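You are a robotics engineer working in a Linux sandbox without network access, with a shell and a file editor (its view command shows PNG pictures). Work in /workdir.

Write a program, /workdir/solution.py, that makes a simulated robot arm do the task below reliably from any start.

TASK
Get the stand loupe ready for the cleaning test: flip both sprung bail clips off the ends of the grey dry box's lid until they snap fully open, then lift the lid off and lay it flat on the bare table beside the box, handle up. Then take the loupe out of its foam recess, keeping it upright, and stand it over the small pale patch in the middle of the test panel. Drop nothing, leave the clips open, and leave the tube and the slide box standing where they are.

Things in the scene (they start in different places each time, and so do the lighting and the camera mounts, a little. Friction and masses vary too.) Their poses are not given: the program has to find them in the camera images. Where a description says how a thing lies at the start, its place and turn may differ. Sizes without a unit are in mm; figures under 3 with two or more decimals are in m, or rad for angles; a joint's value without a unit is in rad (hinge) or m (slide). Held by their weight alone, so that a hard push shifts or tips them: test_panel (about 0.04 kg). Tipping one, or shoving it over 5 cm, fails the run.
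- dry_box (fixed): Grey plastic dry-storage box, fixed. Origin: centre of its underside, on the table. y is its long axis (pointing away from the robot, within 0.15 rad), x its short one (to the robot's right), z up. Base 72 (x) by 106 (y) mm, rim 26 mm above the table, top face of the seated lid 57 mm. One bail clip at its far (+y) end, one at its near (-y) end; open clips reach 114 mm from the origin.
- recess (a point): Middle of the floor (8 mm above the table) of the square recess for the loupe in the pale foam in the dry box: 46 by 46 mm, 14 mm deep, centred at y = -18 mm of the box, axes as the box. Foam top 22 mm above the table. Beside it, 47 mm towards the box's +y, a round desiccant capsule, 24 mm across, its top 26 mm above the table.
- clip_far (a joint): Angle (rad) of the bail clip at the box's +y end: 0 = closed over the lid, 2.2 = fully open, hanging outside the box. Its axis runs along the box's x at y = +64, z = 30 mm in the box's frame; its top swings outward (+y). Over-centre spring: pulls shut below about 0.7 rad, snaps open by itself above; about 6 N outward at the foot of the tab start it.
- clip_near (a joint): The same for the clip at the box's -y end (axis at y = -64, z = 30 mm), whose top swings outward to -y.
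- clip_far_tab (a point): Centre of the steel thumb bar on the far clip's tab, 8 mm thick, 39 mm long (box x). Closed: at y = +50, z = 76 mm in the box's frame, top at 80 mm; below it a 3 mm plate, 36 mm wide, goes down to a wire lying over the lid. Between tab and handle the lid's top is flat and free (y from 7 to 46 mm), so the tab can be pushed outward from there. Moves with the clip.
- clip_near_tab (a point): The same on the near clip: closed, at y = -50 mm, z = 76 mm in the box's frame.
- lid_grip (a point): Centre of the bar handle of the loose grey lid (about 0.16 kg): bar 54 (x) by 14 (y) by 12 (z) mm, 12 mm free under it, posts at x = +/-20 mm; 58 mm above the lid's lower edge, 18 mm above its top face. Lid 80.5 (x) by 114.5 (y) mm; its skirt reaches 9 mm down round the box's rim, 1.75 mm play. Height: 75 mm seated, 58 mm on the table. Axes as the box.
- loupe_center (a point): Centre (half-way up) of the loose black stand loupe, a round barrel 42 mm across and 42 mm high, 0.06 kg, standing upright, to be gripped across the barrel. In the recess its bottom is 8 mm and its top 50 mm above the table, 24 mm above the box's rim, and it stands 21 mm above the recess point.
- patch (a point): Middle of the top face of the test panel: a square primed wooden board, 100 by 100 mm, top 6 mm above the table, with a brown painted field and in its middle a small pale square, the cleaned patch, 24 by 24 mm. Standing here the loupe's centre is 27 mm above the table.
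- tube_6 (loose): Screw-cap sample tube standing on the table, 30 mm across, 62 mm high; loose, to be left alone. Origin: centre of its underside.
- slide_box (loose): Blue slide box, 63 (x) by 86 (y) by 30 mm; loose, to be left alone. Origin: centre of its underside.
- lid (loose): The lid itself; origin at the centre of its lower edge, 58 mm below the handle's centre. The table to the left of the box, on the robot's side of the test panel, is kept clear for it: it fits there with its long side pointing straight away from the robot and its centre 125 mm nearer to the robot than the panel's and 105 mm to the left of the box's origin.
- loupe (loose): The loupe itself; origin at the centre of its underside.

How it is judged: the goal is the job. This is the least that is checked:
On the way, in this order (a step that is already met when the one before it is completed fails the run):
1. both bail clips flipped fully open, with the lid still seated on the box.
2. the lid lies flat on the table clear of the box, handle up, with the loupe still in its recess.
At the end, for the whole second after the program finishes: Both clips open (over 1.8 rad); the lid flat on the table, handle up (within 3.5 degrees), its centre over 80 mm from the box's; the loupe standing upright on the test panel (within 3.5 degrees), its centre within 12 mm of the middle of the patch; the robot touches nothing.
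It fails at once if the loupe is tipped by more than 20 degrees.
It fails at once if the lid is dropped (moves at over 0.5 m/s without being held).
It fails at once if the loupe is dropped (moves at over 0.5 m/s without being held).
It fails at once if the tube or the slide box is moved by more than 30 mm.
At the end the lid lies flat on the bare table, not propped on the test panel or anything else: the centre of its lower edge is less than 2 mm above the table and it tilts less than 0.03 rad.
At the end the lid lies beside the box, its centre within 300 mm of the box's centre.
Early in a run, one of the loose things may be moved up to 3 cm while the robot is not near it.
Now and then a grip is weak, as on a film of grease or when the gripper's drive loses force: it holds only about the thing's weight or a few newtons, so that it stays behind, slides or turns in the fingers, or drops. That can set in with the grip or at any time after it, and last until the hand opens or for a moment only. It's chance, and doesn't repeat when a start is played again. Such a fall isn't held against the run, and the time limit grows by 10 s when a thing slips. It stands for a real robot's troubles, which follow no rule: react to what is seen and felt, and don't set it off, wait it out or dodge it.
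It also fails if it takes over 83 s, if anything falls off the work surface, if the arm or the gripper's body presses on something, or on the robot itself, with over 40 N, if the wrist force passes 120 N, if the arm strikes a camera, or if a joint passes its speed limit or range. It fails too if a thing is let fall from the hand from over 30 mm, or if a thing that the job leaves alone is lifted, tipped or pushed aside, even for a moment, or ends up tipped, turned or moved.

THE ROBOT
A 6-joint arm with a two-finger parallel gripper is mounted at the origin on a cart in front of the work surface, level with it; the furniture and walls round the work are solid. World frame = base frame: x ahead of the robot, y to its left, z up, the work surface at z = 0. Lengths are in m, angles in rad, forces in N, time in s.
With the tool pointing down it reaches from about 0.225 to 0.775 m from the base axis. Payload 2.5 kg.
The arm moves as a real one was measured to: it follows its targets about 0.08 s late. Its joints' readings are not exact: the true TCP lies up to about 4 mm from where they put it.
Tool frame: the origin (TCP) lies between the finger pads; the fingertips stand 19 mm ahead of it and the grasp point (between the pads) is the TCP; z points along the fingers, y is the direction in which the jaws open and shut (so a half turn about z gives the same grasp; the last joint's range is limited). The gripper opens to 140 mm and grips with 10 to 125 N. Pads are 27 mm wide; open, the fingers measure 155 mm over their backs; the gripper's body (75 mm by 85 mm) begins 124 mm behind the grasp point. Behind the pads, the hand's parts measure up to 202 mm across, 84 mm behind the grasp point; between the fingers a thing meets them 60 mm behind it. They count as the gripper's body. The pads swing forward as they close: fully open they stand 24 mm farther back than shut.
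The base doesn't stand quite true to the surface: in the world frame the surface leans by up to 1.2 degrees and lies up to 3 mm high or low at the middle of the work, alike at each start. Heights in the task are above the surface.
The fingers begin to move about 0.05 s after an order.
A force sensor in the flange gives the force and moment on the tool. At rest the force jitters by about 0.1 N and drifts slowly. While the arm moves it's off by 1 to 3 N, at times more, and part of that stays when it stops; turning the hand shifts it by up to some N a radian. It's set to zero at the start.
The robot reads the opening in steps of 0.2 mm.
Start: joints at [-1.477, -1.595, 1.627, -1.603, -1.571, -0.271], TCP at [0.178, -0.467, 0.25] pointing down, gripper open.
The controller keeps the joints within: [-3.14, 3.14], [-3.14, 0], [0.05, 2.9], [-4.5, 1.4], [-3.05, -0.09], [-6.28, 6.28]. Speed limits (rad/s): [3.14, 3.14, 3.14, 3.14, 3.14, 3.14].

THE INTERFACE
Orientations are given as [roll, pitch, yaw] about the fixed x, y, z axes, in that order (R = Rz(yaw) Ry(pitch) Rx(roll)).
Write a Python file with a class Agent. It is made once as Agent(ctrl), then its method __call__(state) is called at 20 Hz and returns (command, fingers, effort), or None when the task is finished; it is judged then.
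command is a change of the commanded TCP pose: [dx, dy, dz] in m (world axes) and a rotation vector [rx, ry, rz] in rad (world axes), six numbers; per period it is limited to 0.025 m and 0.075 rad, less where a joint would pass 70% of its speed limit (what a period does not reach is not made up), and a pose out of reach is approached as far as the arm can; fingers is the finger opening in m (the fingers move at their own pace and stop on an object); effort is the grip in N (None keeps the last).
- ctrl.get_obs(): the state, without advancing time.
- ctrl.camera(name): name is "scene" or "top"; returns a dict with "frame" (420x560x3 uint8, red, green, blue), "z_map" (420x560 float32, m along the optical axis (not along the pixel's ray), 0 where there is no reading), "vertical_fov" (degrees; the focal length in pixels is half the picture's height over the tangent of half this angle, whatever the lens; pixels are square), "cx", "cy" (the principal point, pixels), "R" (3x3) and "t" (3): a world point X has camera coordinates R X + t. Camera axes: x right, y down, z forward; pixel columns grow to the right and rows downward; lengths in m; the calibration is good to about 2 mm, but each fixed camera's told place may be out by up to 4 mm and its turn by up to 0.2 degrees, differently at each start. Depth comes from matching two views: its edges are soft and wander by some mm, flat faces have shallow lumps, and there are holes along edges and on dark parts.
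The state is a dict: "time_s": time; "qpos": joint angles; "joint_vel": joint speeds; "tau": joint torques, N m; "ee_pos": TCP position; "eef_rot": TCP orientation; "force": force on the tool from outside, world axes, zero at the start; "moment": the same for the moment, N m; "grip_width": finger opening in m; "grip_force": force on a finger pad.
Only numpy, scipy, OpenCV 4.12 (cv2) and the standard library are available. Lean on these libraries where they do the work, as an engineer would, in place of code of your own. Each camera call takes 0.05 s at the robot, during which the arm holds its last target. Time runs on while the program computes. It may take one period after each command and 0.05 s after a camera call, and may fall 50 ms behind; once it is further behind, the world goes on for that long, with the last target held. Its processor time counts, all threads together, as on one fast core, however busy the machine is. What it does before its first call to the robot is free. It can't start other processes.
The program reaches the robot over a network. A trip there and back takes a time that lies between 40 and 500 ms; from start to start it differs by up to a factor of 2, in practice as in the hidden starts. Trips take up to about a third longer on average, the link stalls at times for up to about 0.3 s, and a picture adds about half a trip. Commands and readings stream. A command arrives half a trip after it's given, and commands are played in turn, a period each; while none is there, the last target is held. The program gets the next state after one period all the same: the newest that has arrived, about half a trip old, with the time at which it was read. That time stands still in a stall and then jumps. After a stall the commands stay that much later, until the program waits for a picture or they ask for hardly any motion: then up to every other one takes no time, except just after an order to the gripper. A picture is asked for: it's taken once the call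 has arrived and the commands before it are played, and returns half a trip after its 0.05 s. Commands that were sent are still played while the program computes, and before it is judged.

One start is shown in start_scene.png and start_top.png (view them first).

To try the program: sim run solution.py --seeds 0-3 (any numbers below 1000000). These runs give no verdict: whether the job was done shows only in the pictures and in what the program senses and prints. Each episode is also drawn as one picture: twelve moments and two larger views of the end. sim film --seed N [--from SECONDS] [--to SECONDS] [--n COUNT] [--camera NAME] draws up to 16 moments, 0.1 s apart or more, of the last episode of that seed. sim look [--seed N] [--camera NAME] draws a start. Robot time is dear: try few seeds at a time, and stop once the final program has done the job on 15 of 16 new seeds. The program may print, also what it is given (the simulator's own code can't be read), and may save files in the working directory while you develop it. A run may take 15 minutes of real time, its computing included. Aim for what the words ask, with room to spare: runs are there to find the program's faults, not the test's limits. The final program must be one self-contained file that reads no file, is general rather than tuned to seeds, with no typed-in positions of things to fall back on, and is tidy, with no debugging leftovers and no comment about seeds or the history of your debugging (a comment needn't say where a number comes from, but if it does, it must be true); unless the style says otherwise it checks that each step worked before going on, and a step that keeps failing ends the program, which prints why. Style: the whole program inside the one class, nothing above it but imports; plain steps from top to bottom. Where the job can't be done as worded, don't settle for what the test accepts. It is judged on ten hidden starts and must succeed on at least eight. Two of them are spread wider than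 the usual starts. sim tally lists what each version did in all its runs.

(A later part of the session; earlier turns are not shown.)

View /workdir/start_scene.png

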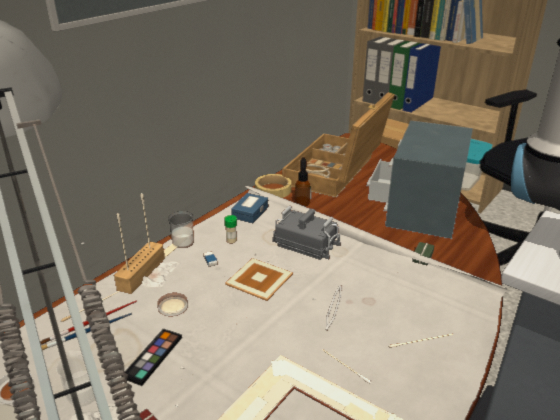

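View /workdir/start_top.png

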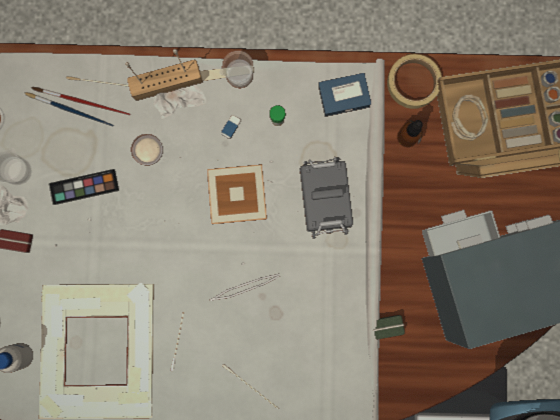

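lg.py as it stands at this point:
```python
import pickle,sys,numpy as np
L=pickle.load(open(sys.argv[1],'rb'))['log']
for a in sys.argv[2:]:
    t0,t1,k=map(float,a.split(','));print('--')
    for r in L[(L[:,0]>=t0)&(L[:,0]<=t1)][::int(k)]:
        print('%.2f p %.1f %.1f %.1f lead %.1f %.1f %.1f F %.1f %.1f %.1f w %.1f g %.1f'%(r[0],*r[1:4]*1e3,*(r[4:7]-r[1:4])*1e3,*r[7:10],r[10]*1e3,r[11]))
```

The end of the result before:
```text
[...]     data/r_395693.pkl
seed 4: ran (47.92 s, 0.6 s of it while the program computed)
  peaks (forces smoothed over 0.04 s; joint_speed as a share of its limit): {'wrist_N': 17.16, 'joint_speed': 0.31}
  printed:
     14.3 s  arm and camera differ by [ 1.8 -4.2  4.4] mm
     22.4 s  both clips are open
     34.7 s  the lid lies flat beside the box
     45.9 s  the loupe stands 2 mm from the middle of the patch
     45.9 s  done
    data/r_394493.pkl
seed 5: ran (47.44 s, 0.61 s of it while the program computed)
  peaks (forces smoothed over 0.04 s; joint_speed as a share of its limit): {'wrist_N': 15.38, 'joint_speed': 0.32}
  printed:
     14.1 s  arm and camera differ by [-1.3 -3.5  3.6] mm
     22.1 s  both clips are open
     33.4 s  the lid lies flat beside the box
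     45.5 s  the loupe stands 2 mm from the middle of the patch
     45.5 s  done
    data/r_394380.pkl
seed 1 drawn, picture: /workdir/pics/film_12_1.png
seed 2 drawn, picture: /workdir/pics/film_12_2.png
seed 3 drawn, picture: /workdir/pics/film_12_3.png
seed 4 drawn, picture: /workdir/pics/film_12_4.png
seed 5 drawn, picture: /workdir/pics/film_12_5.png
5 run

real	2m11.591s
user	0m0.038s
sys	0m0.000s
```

```bash
cd /workdir; python3 lg.py data/r_403225.pkl 26.6,29,1 33.4,35.8,1 40,47.5,2; sim film --seed 2 --from 27 --to 43 --n 16
```

View /workdir/pics/film_12_2.png

```text
--
26.62 p 460.9 358.7 100.0 lead -0.3 -0.0 -17.1 F -2.9 1.6 0.2 w 40.0 g 0.0
26.67 p 460.8 358.7 96.7 lead -0.3 -0.0 -15.9 F -2.6 2.1 0.6 w 40.0 g 0.0
26.72 p 460.8 358.7 93.2 lead -0.2 -0.0 -14.1 F -3.0 1.9 -0.0 w 40.0 g 0.0
26.77 p 460.7 358.7 89.9 lead -0.2 -0.0 -11.8 F -3.0 1.8 0.7 w 40.0 g 0.0
26.81 p 460.6 358.7 87.3 lead -0.1 0.0 -9.5 F -3.8 1.8 0.9 w 40.0 g 0.0
26.86 p 460.6 358.7 84.5 lead -0.1 0.0 -6.7 F -3.5 1.8 0.2 w 40.0 g 0.0
26.91 p 460.5 358.6 82.0 lead -0.0 0.0 -4.2 F -3.1 2.1 -0.2 w 40.0 g 0.0
26.96 p 460.5 358.7 80.1 lead -0.0 0.0 -2.3 F -3.5 2.2 -0.6 w 40.0 g 0.0
27.01 p 460.5 358.6 78.7 lead 0.1 0.0 -1.0 F -3.3 2.7 -0.6 w 40.0 g 0.0
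27.07 p 460.4 358.6 77.9 lead 0.1 0.0 -0.1 F -3.1 2.2 -0.4 w 40.0 g 0.0
27.12 p 460.5 358.6 77.8 lead 0.1 0.0 0.0 F -3.3 2.0 -0.1 w 40.0 g 0.0
27.17 p 460.5 358.7 77.7 lead 0.0 0.0 0.0 F -3.0 1.9 0.0 w 40.0 g 0.0
27.22 p 460.5 358.7 77.8 lead 0.0 0.0 0.0 F -3.1 2.2 -0.2 w 40.0 g 0.0
27.26 p 460.5 358.7 77.8 lead 0.0 0.0 0.0 F -3.3 2.3 0.2 w 32.2 g 0.0
27.31 p 460.5 358.7 77.8 lead 0.0 0.0 0.0 F -3.1 2.1 0.2 w 19.8 g 0.0
27.37 p 460.8 358.7 78.0 lead -0.3 0.0 -0.2 F -2.5 2.0 1.7 w 11.5 g 52.3
27.42 p 460.8 358.7 78.0 lead -0.3 0.0 -0.2 F -2.4 1.8 1.1 w 11.5 g 52.3
27.47 p 460.8 358.7 78.0 lead -0.3 0.0 -0.2 F -2.1 1.5 1.5 w 11.5 g 52.3
27.52 p 460.8 358.6 78.0 lead -0.3 0.0 0.1 F -2.0 1.8 1.2 w 11.5 g 52.3
27.57 p 460.8 358.7 78.0 lead -0.3 0.0 0.9 F -2.1 1.5 1.2 w 11.5 g 52.3
27.61 p 460.8 358.6 78.0 lead -0.2 0.0 2.2 F -1.9 1.8 0.9 w 11.5 g 52.2
27.67 p 460.7 358.6 78.1 lead -0.1 0.1 4.0 F -1.8 2.4 -1.6 w 12.7 g 27.3
27.71 p 460.6 358.6 78.5 lead 0.0 0.1 6.0 F -2.0 2.5 -2.4 w 12.7 g 25.7
27.76 p 460.5 358.6 79.4 lead 0.1 0.1 7.8 F -1.9 2.6 -2.4 w 12.7 g 25.0
27.81 p 460.6 358.5 81.0 lead 0.1 0.1 9.3 F -1.8 1.5 -2.5 w 12.7 g 24.1
27.87 p 460.6 358.5 83.4 lead 0.1 0.1 10.3 F -2.2 2.1 -2.4 w 12.7 g 22.8
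27.91 p 460.7 358.6 85.6 lead 0.1 0.1 11.8 F -1.8 2.3 -1.7 w 12.7 g 21.7
27.96 p 460.7 358.5 88.5 lead 0.1 0.1 12.7 F -1.3 2.6 -2.6 w 12.7 g 20.3
28.02 p 460.7 358.6 92.3 lead 0.2 0.1 12.8 F -1.6 2.5 -2.2 w 12.7 g 18.5
28.06 p 460.8 358.6 95.2 lead 0.2 0.1 13.7 F -2.5 1.8 -2.3 w 12.7 g 17.4
28.11 p 460.8 358.6 98.9 lead 0.2 0.1 13.8 F -3.0 2.4 -1.5 w 11.3 g 23.7
28.17 p 461.0 358.7 103.5 lead 0.0 0.0 9.2 F -3.0 2.7 -0.1 w 0.2 g 0.0
28.21 p 460.9 358.7 106.7 lead 0.1 0.0 6.0 F -3.1 1.9 0.2 w 0.0 g 0.0
28.27 p 461.1 358.8 110.9 lead -0.1 -0.0 1.8 F -2.9 2.2 1.3 w 0.0 g 0.0
28.31 p 461.2 358.8 112.4 lead -0.2 -0.1 0.3 F -3.3 2.0 0.5 w 0.0 g 0.0
28.36 p 461.2 358.8 112.8 lead -0.2 -0.1 -0.1 F -3.1 2.2 -0.1 w 0.0 g 0.0
28.36 p 461.2 358.8 112.8 lead -0.2 -0.1 -0.1 F -3.1 2.2 -0.1 w 0.0 g 0.0
28.46 p 461.0 358.7 112.8 lead -0.0 -0.0 -0.0 F -2.7 2.1 -0.3 w 0.0 g 0.0
28.52 p 461.0 358.7 112.7 lead 0.0 -0.0 -0.0 F -2.6 2.0 -0.4 w 0.0 g 0.0
28.57 p 461.0 358.7 112.7 lead 0.0 0.0 -0.0 F -2.8 1.9 -0.3 w 9.9 g 0.0
28.62 p 461.0 358.7 112.7 lead 0.0 0.0 0.0 F -2.6 2.0 -0.3 w 22.3 g 0.0
28.66 p 461.0 358.7 112.7 lead 0.0 -0.0 0.0 F -2.6 1.9 -0.3 w 32.7 g 0.0
28.71 p 461.0 358.7 112.7 lead -0.0 0.0 0.0 F -2.8 1.8 -0.2 w 39.8 g 0.0
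28.77 p 461.0 358.7 112.7 lead 0.0 -0.0 0.0 F -2.7 2.1 -0.0 w 40.0 g 0.0
28.82 p 461.0 358.7 112.7 lead 0.0 0.0 0.0 F -2.6 2.1 -0.5 w 40.0 g 0.0
28.87 p 461.0 358.7 112.7 lead 0.0 0.0 1.8 F -2.4 2.0 -0.3 w 40.0 g 0.0
28.92 p 461.0 358.7 112.7 lead 0.1 0.0 7.0 F -2.8 1.9 -0.2 w 40.0 g 0.0
28.96 p 461.0 358.7 112.7 lead 0.2 0.0 15.6 F -2.8 2.0 -0.1 w 40.0 g 0.0
--
33.43 p 462.2 358.4 100.5 lead -0.3 -0.0 -15.0 F -2.4 2.6 0.4 w 40.0 g 0.0
33.48 p 462.1 358.4 97.2 lead -0.2 -0.0 -14.3 F -2.8 2.5 0.4 w 40.0 g 0.0
33.53 p 462.1 358.4 93.8 lead -0.2 -0.0 -13.1 F -3.8 2.7 0.5 w 40.0 g 0.0
33.59 p 462.0 358.3 89.9 lead -0.1 -0.0 -10.8 F -3.4 2.6 0.1 w 40.0 g 0.0
33.63 p 462.0 358.3 87.3 lead -0.1 0.0 -9.2 F -3.4 2.3 0.3 w 40.0 g 0.0
33.68 p 461.9 358.3 84.4 lead -0.0 0.0 -6.7 F -3.3 1.7 -0.2 w 40.0 g 0.0
33.74 p 461.8 358.3 81.6 lead 0.0 0.0 -3.9 F -3.4 1.8 0.0 w 40.0 g 0.0
33.78 p 461.9 358.3 80.1 lead -0.0 0.0 -2.3 F -3.6 2.6 0.1 w 40.0 g 0.0
33.84 p 461.8 358.3 78.5 lead 0.1 0.0 -0.8 F -3.3 2.2 -0.5 w 40.0 g 0.0
33.88 p 461.8 358.3 77.9 lead 0.1 0.0 -0.2 F -3.5 2.1 -0.2 w 40.0 g 0.0
33.94 p 461.8 358.3 77.7 lead 0.1 0.0 0.0 F -2.8 1.8 -0.3 w 40.0 g 0.0
33.98 p 461.8 358.3 77.7 lead 0.0 0.0 0.0 F -2.7 2.0 -0.0 w 40.0 g 0.0
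34.03 p 461.8 358.3 77.7 lead 0.0 0.0 0.0 F -2.7 2.1 0.0 w 40.0 g 0.0
34.08 p 461.8 358.3 77.7 lead 0.0 0.0 0.0 F -2.9 2.2 0.1 w 32.2 g 0.0
34.14 p 461.8 358.3 77.7 lead 0.0 0.0 0.0 F -2.8 2.1 -0.0 w 17.7 g 0.0
34.18 p 462.0 358.5 77.9 lead -0.1 -0.1 -0.1 F -3.1 4.4 2.0 w 11.5 g 52.0
34.23 p 462.0 358.6 78.0 lead -0.1 -0.3 -0.2 F -2.7 3.8 1.6 w 11.5 g 52.1
34.28 p 462.0 358.6 78.0 lead -0.1 -0.3 -0.2 F -2.9 4.1 2.2 w 11.5 g 52.1
34.33 p 462.0 358.6 78.0 lead -0.1 -0.3 0.0 F -2.7 2.3 2.4 w 11.5 g 52.1
34.38 p 462.0 358.6 78.0 lead -0.1 -0.2 0.9 F -2.9 3.3 2.0 w 11.5 g 52.1
34.44 p 461.9 358.5 77.9 lead -0.0 -0.2 2.3 F -3.0 3.4 0.1 w 13.3 g 12.8
34.47 p 461.9 358.5 77.9 lead 0.0 -0.2 4.1 F -2.4 3.1 -0.7 w 13.6 g 10.7
34.47 p 461.9 358.5 77.9 lead 0.1 -0.2 6.5 F -2.4 3.1 -0.7 w 13.6 g 10.7
34.59 p 461.8 358.3 79.5 lead 0.2 0.0 7.7 F -3.3 2.9 -1.0 w 13.6 g 9.4
34.63 p 461.8 358.3 80.0 lead 0.2 0.0 10.3 F -3.4 3.0 -1.1 w 13.6 g 9.2
34.68 p 461.8 358.3 80.7 lead 0.3 0.1 13.0 F -2.9 2.3 -2.1 w 13.6 g 9.1
34.74 p 461.8 358.2 82.7 lead 0.3 0.1 14.6 F -3.4 2.4 -2.0 w 13.6 g 8.7
34.79 p 461.9 358.2 85.1 lead 0.3 0.1 16.0 F -2.6 1.4 -0.9 w 13.6 g 8.2
34.83 p 461.9 358.3 87.4 lead 0.3 0.1 17.6 F -2.8 2.2 -1.0 w 13.6 g 7.8
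34.88 p 462.0 358.3 90.6 lead 0.3 0.1 18.3 F -3.3 1.8 -0.9 w 13.6 g 7.2
34.93 p 462.0 358.3 94.0 lead 0.3 0.1 18.7 F -3.1 2.1 -1.2 w 13.6 g 6.5
34.99 p 462.1 358.3 98.3 lead 0.3 0.1 18.1 F -3.6 3.2 -0.5 w 12.9 g 9.0
35.04 p 462.2 358.3 102.1 lead 0.2 0.0 14.2 F -3.3 2.1 -0.9 w 0.9 g 0.0
35.09 p 462.2 358.3 106.0 lead 0.1 0.0 10.3 F -2.9 2.3 -0.4 w 0.0 g 0.0
35.13 p 462.3 358.4 109.2 lead 0.1 0.0 7.1 F -3.4 2.7 -1.1 w 0.0 g 0.0
35.18 p 462.3 358.4 113.0 lead 0.0 -0.0 3.3 F -2.9 2.7 -0.6 w 0.0 g 0.0
35.24 p 462.6 358.5 115.8 lead -0.2 -0.1 0.5 F -2.0 2.2 0.9 w 0.0 g 0.0
35.29 p 462.5 358.4 116.4 lead -0.2 -0.1 -0.1 F -2.6 2.5 0.2 w 0.0 g 0.0
35.33 p 462.4 358.4 116.4 lead -0.1 -0.0 -0.1 F -1.9 2.4 -0.3 w 0.0 g 0.0
35.38 p 462.4 358.4 116.4 lead -0.1 -0.0 -0.1 F -2.1 2.0 -0.1 w 0.0 g 0.0
35.44 p 462.4 358.4 116.3 lead -0.0 0.0 -0.0 F -2.4 2.2 -0.1 w 0.0 g 0.0
35.49 p 462.4 358.4 116.3 lead 0.0 0.0 -0.0 F -2.1 2.1 -0.2 w 6.0 g 0.0
35.53 p 462.4 358.4 116.3 lead 0.0 0.0 -0.0 F -2.6 2.6 -0.2 w 16.1 g 0.0
35.59 p 462.4 358.4 116.3 lead 0.0 0.0 -0.0 F -2.5 2.2 -0.2 w 30.6 g 0.0
35.64 p 462.4 358.4 116.3 lead 0.0 0.0 0.0 F -2.3 2.2 -0.3 w 39.6 g 0.0
35.68 p 462.4 358.4 116.3 lead -0.0 0.0 -0.0 F -2.1 2.4 0.1 w 40.0 g 0.0
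35.73 p 462.4 358.4 116.3 lead 0.0 0.0 0.0 F -2.4 2.0 -0.4 w 40.0 g 0.0
35.78 p 462.4 358.4 116.3 lead 0.0 0.0 1.7 F -2.3 2.4 -0.2 w 40.0 g 0.0
--
40.03 p 462.1 358.9 110.3 lead -0.1 -0.0 -8.3 F -3.5 2.0 0.4 w 40.0 g 0.0
40.12 p 462.0 358.9 106.4 lead -0.2 -0.0 -11.1 F -3.0 2.1 0.4 w 40.0 g 0.0
40.23 p 462.0 358.9 100.5 lead -0.2 -0.0 -12.0 F -2.7 1.6 0.6 w 40.0 g 0.0
40.33 p 461.8 358.9 93.2 lead -0.2 -0.0 -10.3 F -2.9 2.3 -0.6 w 40.0 g 0.0
40.38 p 461.8 358.9 89.9 lead -0.1 -0.0 -10.8 F -2.5 2.6 -0.6 w 40.0 g 0.0
40.52 p 461.6 358.8 82.8 lead 0.0 0.0 -5.1 F -4.0 2.5 0.1 w 40.0 g 0.0
40.63 p 461.6 358.8 79.3 lead 0.0 0.0 -1.6 F -3.3 2.5 -0.2 w 40.0 g 0.0
40.73 p 461.5 358.8 77.9 lead 0.1 0.0 -0.1 F -3.4 2.5 -0.4 w 40.0 g 0.0
40.83 p 461.6 358.8 77.7 lead 0.0 0.0 0.0 F -3.2 2.4 -0.0 w 40.0 g 0.0
40.92 p 461.6 358.8 77.8 lead 0.0 0.0 0.0 F -3.2 2.6 0.0 w 28.1 g 0.0
41.03 p 461.7 359.1 78.0 lead -0.1 -0.2 -0.2 F -3.6 3.5 1.8 w 11.5 g 52.0
41.12 p 461.7 359.1 78.0 lead -0.1 -0.2 -0.2 F -3.2 3.8 1.8 w 11.5 g 52.0
41.23 p 461.7 359.1 78.0 lead -0.1 -0.2 0.9 F -3.4 3.7 1.9 w 11.5 g 52.0
41.33 p 461.7 359.1 78.0 lead -0.0 -0.2 4.1 F -3.2 3.8 0.8 w 11.5 g 51.9
41.42 p 461.5 358.9 78.7 lead 0.3 -0.1 8.5 F -2.8 3.5 -3.6 w 11.5 g 51.6
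41.52 p 461.4 358.9 81.5 lead 0.4 -0.1 12.2 F -1.9 2.9 -3.4 w 11.5 g 51.6
41.62 p 461.5 358.9 86.4 lead 0.4 -0.1 14.8 F -2.3 3.1 -3.0 w 11.5 g 51.6
41.73 p 461.6 358.8 93.3 lead 0.4 0.1 15.6 F -3.7 3.0 -2.3 w 11.5 g 51.6
41.83 p 461.8 358.8 100.0 lead 0.4 0.1 16.3 F -3.4 2.0 -3.2 w 11.5 g 51.6
41.93 p 461.9 358.8 108.4 lead 0.3 0.1 14.5 F -3.2 3.4 -2.1 w 11.5 g 51.6
42.03 p 462.0 358.8 115.9 lead 0.3 0.1 12.1 F -3.0 2.6 -2.4 w 11.5 g 51.6
42.12 p 462.1 358.8 121.9 lead 0.2 0.0 9.3 F -3.3 2.4 -1.8 w 11.5 g 51.6
42.23 p 462.2 358.9 127.5 lead 0.1 0.0 4.8 F -2.8 2.2 -1.8 w 11.5 g 51.6
42.33 p 462.3 358.9 130.8 lead -1.6 1.5 1.5 F -3.1 2.4 -1.1 w 11.5 g 51.6
42.42 p 462.2 359.0 132.0 lead -6.6 5.7 0.4 F -2.4 2.4 -1.7 w 11.5 g 51.6
42.52 p 460.6 360.2 132.1 lead -13.2 11.4 0.4 F -2.0 1.8 -1.8 w 11.5 g 51.6
42.62 p 456.0 364.1 132.1 lead -19.4 16.7 0.5 F -2.4 1.0 -2.7 w 11.5 g 51.6
42.73 p 447.4 371.4 132.2 lead -23.7 20.3 0.5 F -3.2 2.4 -2.7 w 11.5 g 51.6
42.83 p 437.7 379.7 132.4 lead -28.2 24.2 0.6 F -2.2 2.0 -2.0 w 11.5 g 51.6
42.93 p 424.0 391.4 132.5 lead -29.3 25.1 0.6 F -2.2 1.4 -2.5 w 11.5 g 51.6
43.02 p 411.1 402.4 132.7 lead -31.0 26.5 0.6 F -1.8 1.2 -1.7 w 11.5 g 51.6
43.12 p 396.4 415.0 132.9 lead -29.9 25.6 0.6 F -3.0 1.7 -0.3 w 11.5 g 51.6
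43.23 p 380.6 428.5 133.1 lead -26.0 22.2 0.5 F -1.6 2.7 -2.2 w 11.5 g 51.6
43.33 p 368.0 439.1 133.3 lead -23.0 19.7 0.5 F -3.5 3.2 -1.7 w 11.5 g 51.6
43.43 p 355.0 450.2 133.5 lead -16.6 14.3 0.4 F -2.5 3.6 -2.5 w 11.5 g 51.6
43.52 p 346.1 457.8 133.6 lead -11.1 9.6 0.3 F -3.2 2.7 -1.5 w 11.5 g 51.6
43.62 p 339.1 463.7 133.7 lead -4.6 4.1 -0.4 F -3.5 2.2 -2.0 w 11.5 g 51.6
43.73 p 335.3 466.9 133.7 lead -0.8 0.8 -5.2 F -3.6 2.8 -1.5 w 11.5 g 51.6
43.80 p 334.5 467.7 133.4 lead -0.1 0.1 -13.7 F -2.8 2.5 -1.1 w 11.5 g 51.6
43.80 p 334.5 467.7 133.4 lead -0.3 0.1 -24.5 F -2.8 2.5 -1.1 w 11.5 g 51.6
44.02 p 334.1 467.6 124.5 lead -0.1 0.2 -26.4 F -3.0 1.5 -2.8 w 11.5 g 51.6
44.13 p 334.4 467.9 119.7 lead -0.5 -0.1 -30.3 F -2.7 1.8 -1.4 w 11.5 g 51.6
44.23 p 334.1 467.7 109.2 lead -0.3 -0.0 -24.6 F -3.5 2.5 -2.6 w 11.5 g 51.6
44.33 p 333.9 467.7 98.4 lead -0.1 0.1 -14.4 F -3.2 3.0 -2.3 w 11.5 g 51.6
44.42 p 333.7 467.6 90.2 lead 0.1 0.2 -6.3 F -3.8 2.8 -2.0 w 11.5 g 51.6
44.53 p 333.6 467.5 84.7 lead 0.2 0.2 -0.8 F -3.5 1.7 -2.4 w 11.5 g 51.6
44.62 p 333.6 467.6 83.7 lead 0.2 0.2 -0.2 F -3.6 2.6 -2.1 w 11.5 g 51.6
44.73 p 333.7 467.6 83.7 lead 0.1 0.1 -1.3 F -3.4 2.6 -1.9 w 11.5 g 51.6
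44.83 p 333.7 467.7 83.3 lead 0.1 0.1 -1.9 F -3.3 2.5 -1.6 w 11.5 g 51.6
44.92 p 333.7 467.6 82.3 lead 0.1 0.1 -1.9 F -3.7 2.0 -1.6 w 11.5 g 51.6
45.02 p 333.7 467.6 81.3 lead 0.1 0.1 -1.9 F -3.4 2.3 -2.1 w 11.5 g 51.6
45.12 p 333.7 467.6 80.3 lead 0.1 0.1 -1.9 F -3.3 2.8 -1.6 w 11.5 g 51.6
45.23 p 333.6 467.6 79.3 lead 0.1 0.1 -1.8 F -3.8 2.2 -1.6 w 11.5 g 51.6
45.33 p 333.6 467.6 78.3 lead 0.1 0.1 -1.8 F -3.8 2.5 -1.9 w 11.5 g 51.6
45.43 p 333.6 467.6 77.3 lead 0.1 0.1 -1.8 F -3.4 2.5 -1.9 w 11.5 g 51.6
45.49 p 333.6 467.6 76.7 lead 0.1 0.1 -2.2 F -3.3 2.3 -2.3 w 11.5 g 51.6
45.63 p 333.6 467.6 75.4 lead 0.1 0.1 -1.4 F -3.1 2.0 -1.9 w 11.5 g 51.6
45.73 p 333.6 467.6 74.9 lead 0.1 0.1 -1.9 F -2.9 1.7 -2.2 w 11.5 g 51.6
45.83 p 333.6 467.6 73.9 lead 0.1 0.1 -1.9 F -3.2 2.3 -2.2 w 11.5 g 51.6
45.93 p 333.6 467.6 72.9 lead 0.1 0.1 -1.9 F -3.3 2.5 -2.0 w 11.5 g 51.6
46.02 p 333.5 467.6 72.0 lead 0.1 0.1 -2.0 F -3.3 2.1 -1.8 w 11.5 g 51.6
46.13 p 333.5 467.6 70.9 lead 0.1 0.1 -1.9 F -3.1 2.1 -1.9 w 11.5 g 51.6
46.23 p 333.5 467.6 69.9 lead 0.1 0.1 -1.9 F -3.0 1.9 -2.3 w 11.5 g 51.6
46.33 p 333.5 467.6 69.0 lead 0.1 0.1 -2.0 F -2.9 2.0 -2.5 w 11.5 g 51.6
46.43 p 333.5 467.6 67.9 lead 0.1 0.1 -1.9 F -3.4 1.9 -1.9 w 11.5 g 51.6
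46.52 p 333.5 467.6 67.0 lead 0.1 0.1 -2.0 F -2.7 2.4 -2.4 w 11.5 g 51.6
46.63 p 333.5 467.6 65.9 lead 0.1 0.1 -1.9 F -3.3 1.9 -2.6 w 11.5 g 51.6
46.73 p 333.4 467.6 64.9 lead 0.1 0.1 -1.9 F -3.4 2.4 -2.2 w 11.5 g 51.6
46.83 p 333.4 467.6 64.0 lead 0.1 0.1 -2.0 F -3.6 2.2 -2.2 w 11.5 g 51.6
46.93 p 333.4 467.6 62.9 lead 0.1 0.1 -1.9 F -2.5 1.9 -2.0 w 11.5 g 51.6
47.03 p 333.6 467.8 62.4 lead -0.1 -0.1 0.1 F -6.0 -1.3 12.3 w 11.5 g 53.1
47.12 p 333.8 468.0 62.4 lead -0.2 -0.3 0.1 F -6.8 -1.4 13.8 w 11.5 g 53.2
47.23 p 333.6 467.8 62.5 lead -0.0 -0.0 -0.1 F -3.1 2.1 -1.8 w 12.4 g 34.5
47.33 p 333.5 467.7 62.5 lead -0.0 -0.0 -0.0 F -3.0 1.7 0.0 w 33.8 g 0.0
47.42 p 333.5 467.7 62.5 lead 0.0 0.0 -0.0 F -3.1 1.9 0.1 w 40.0 g 0.0
picture: /workdir/pics/part_0_2.png
```

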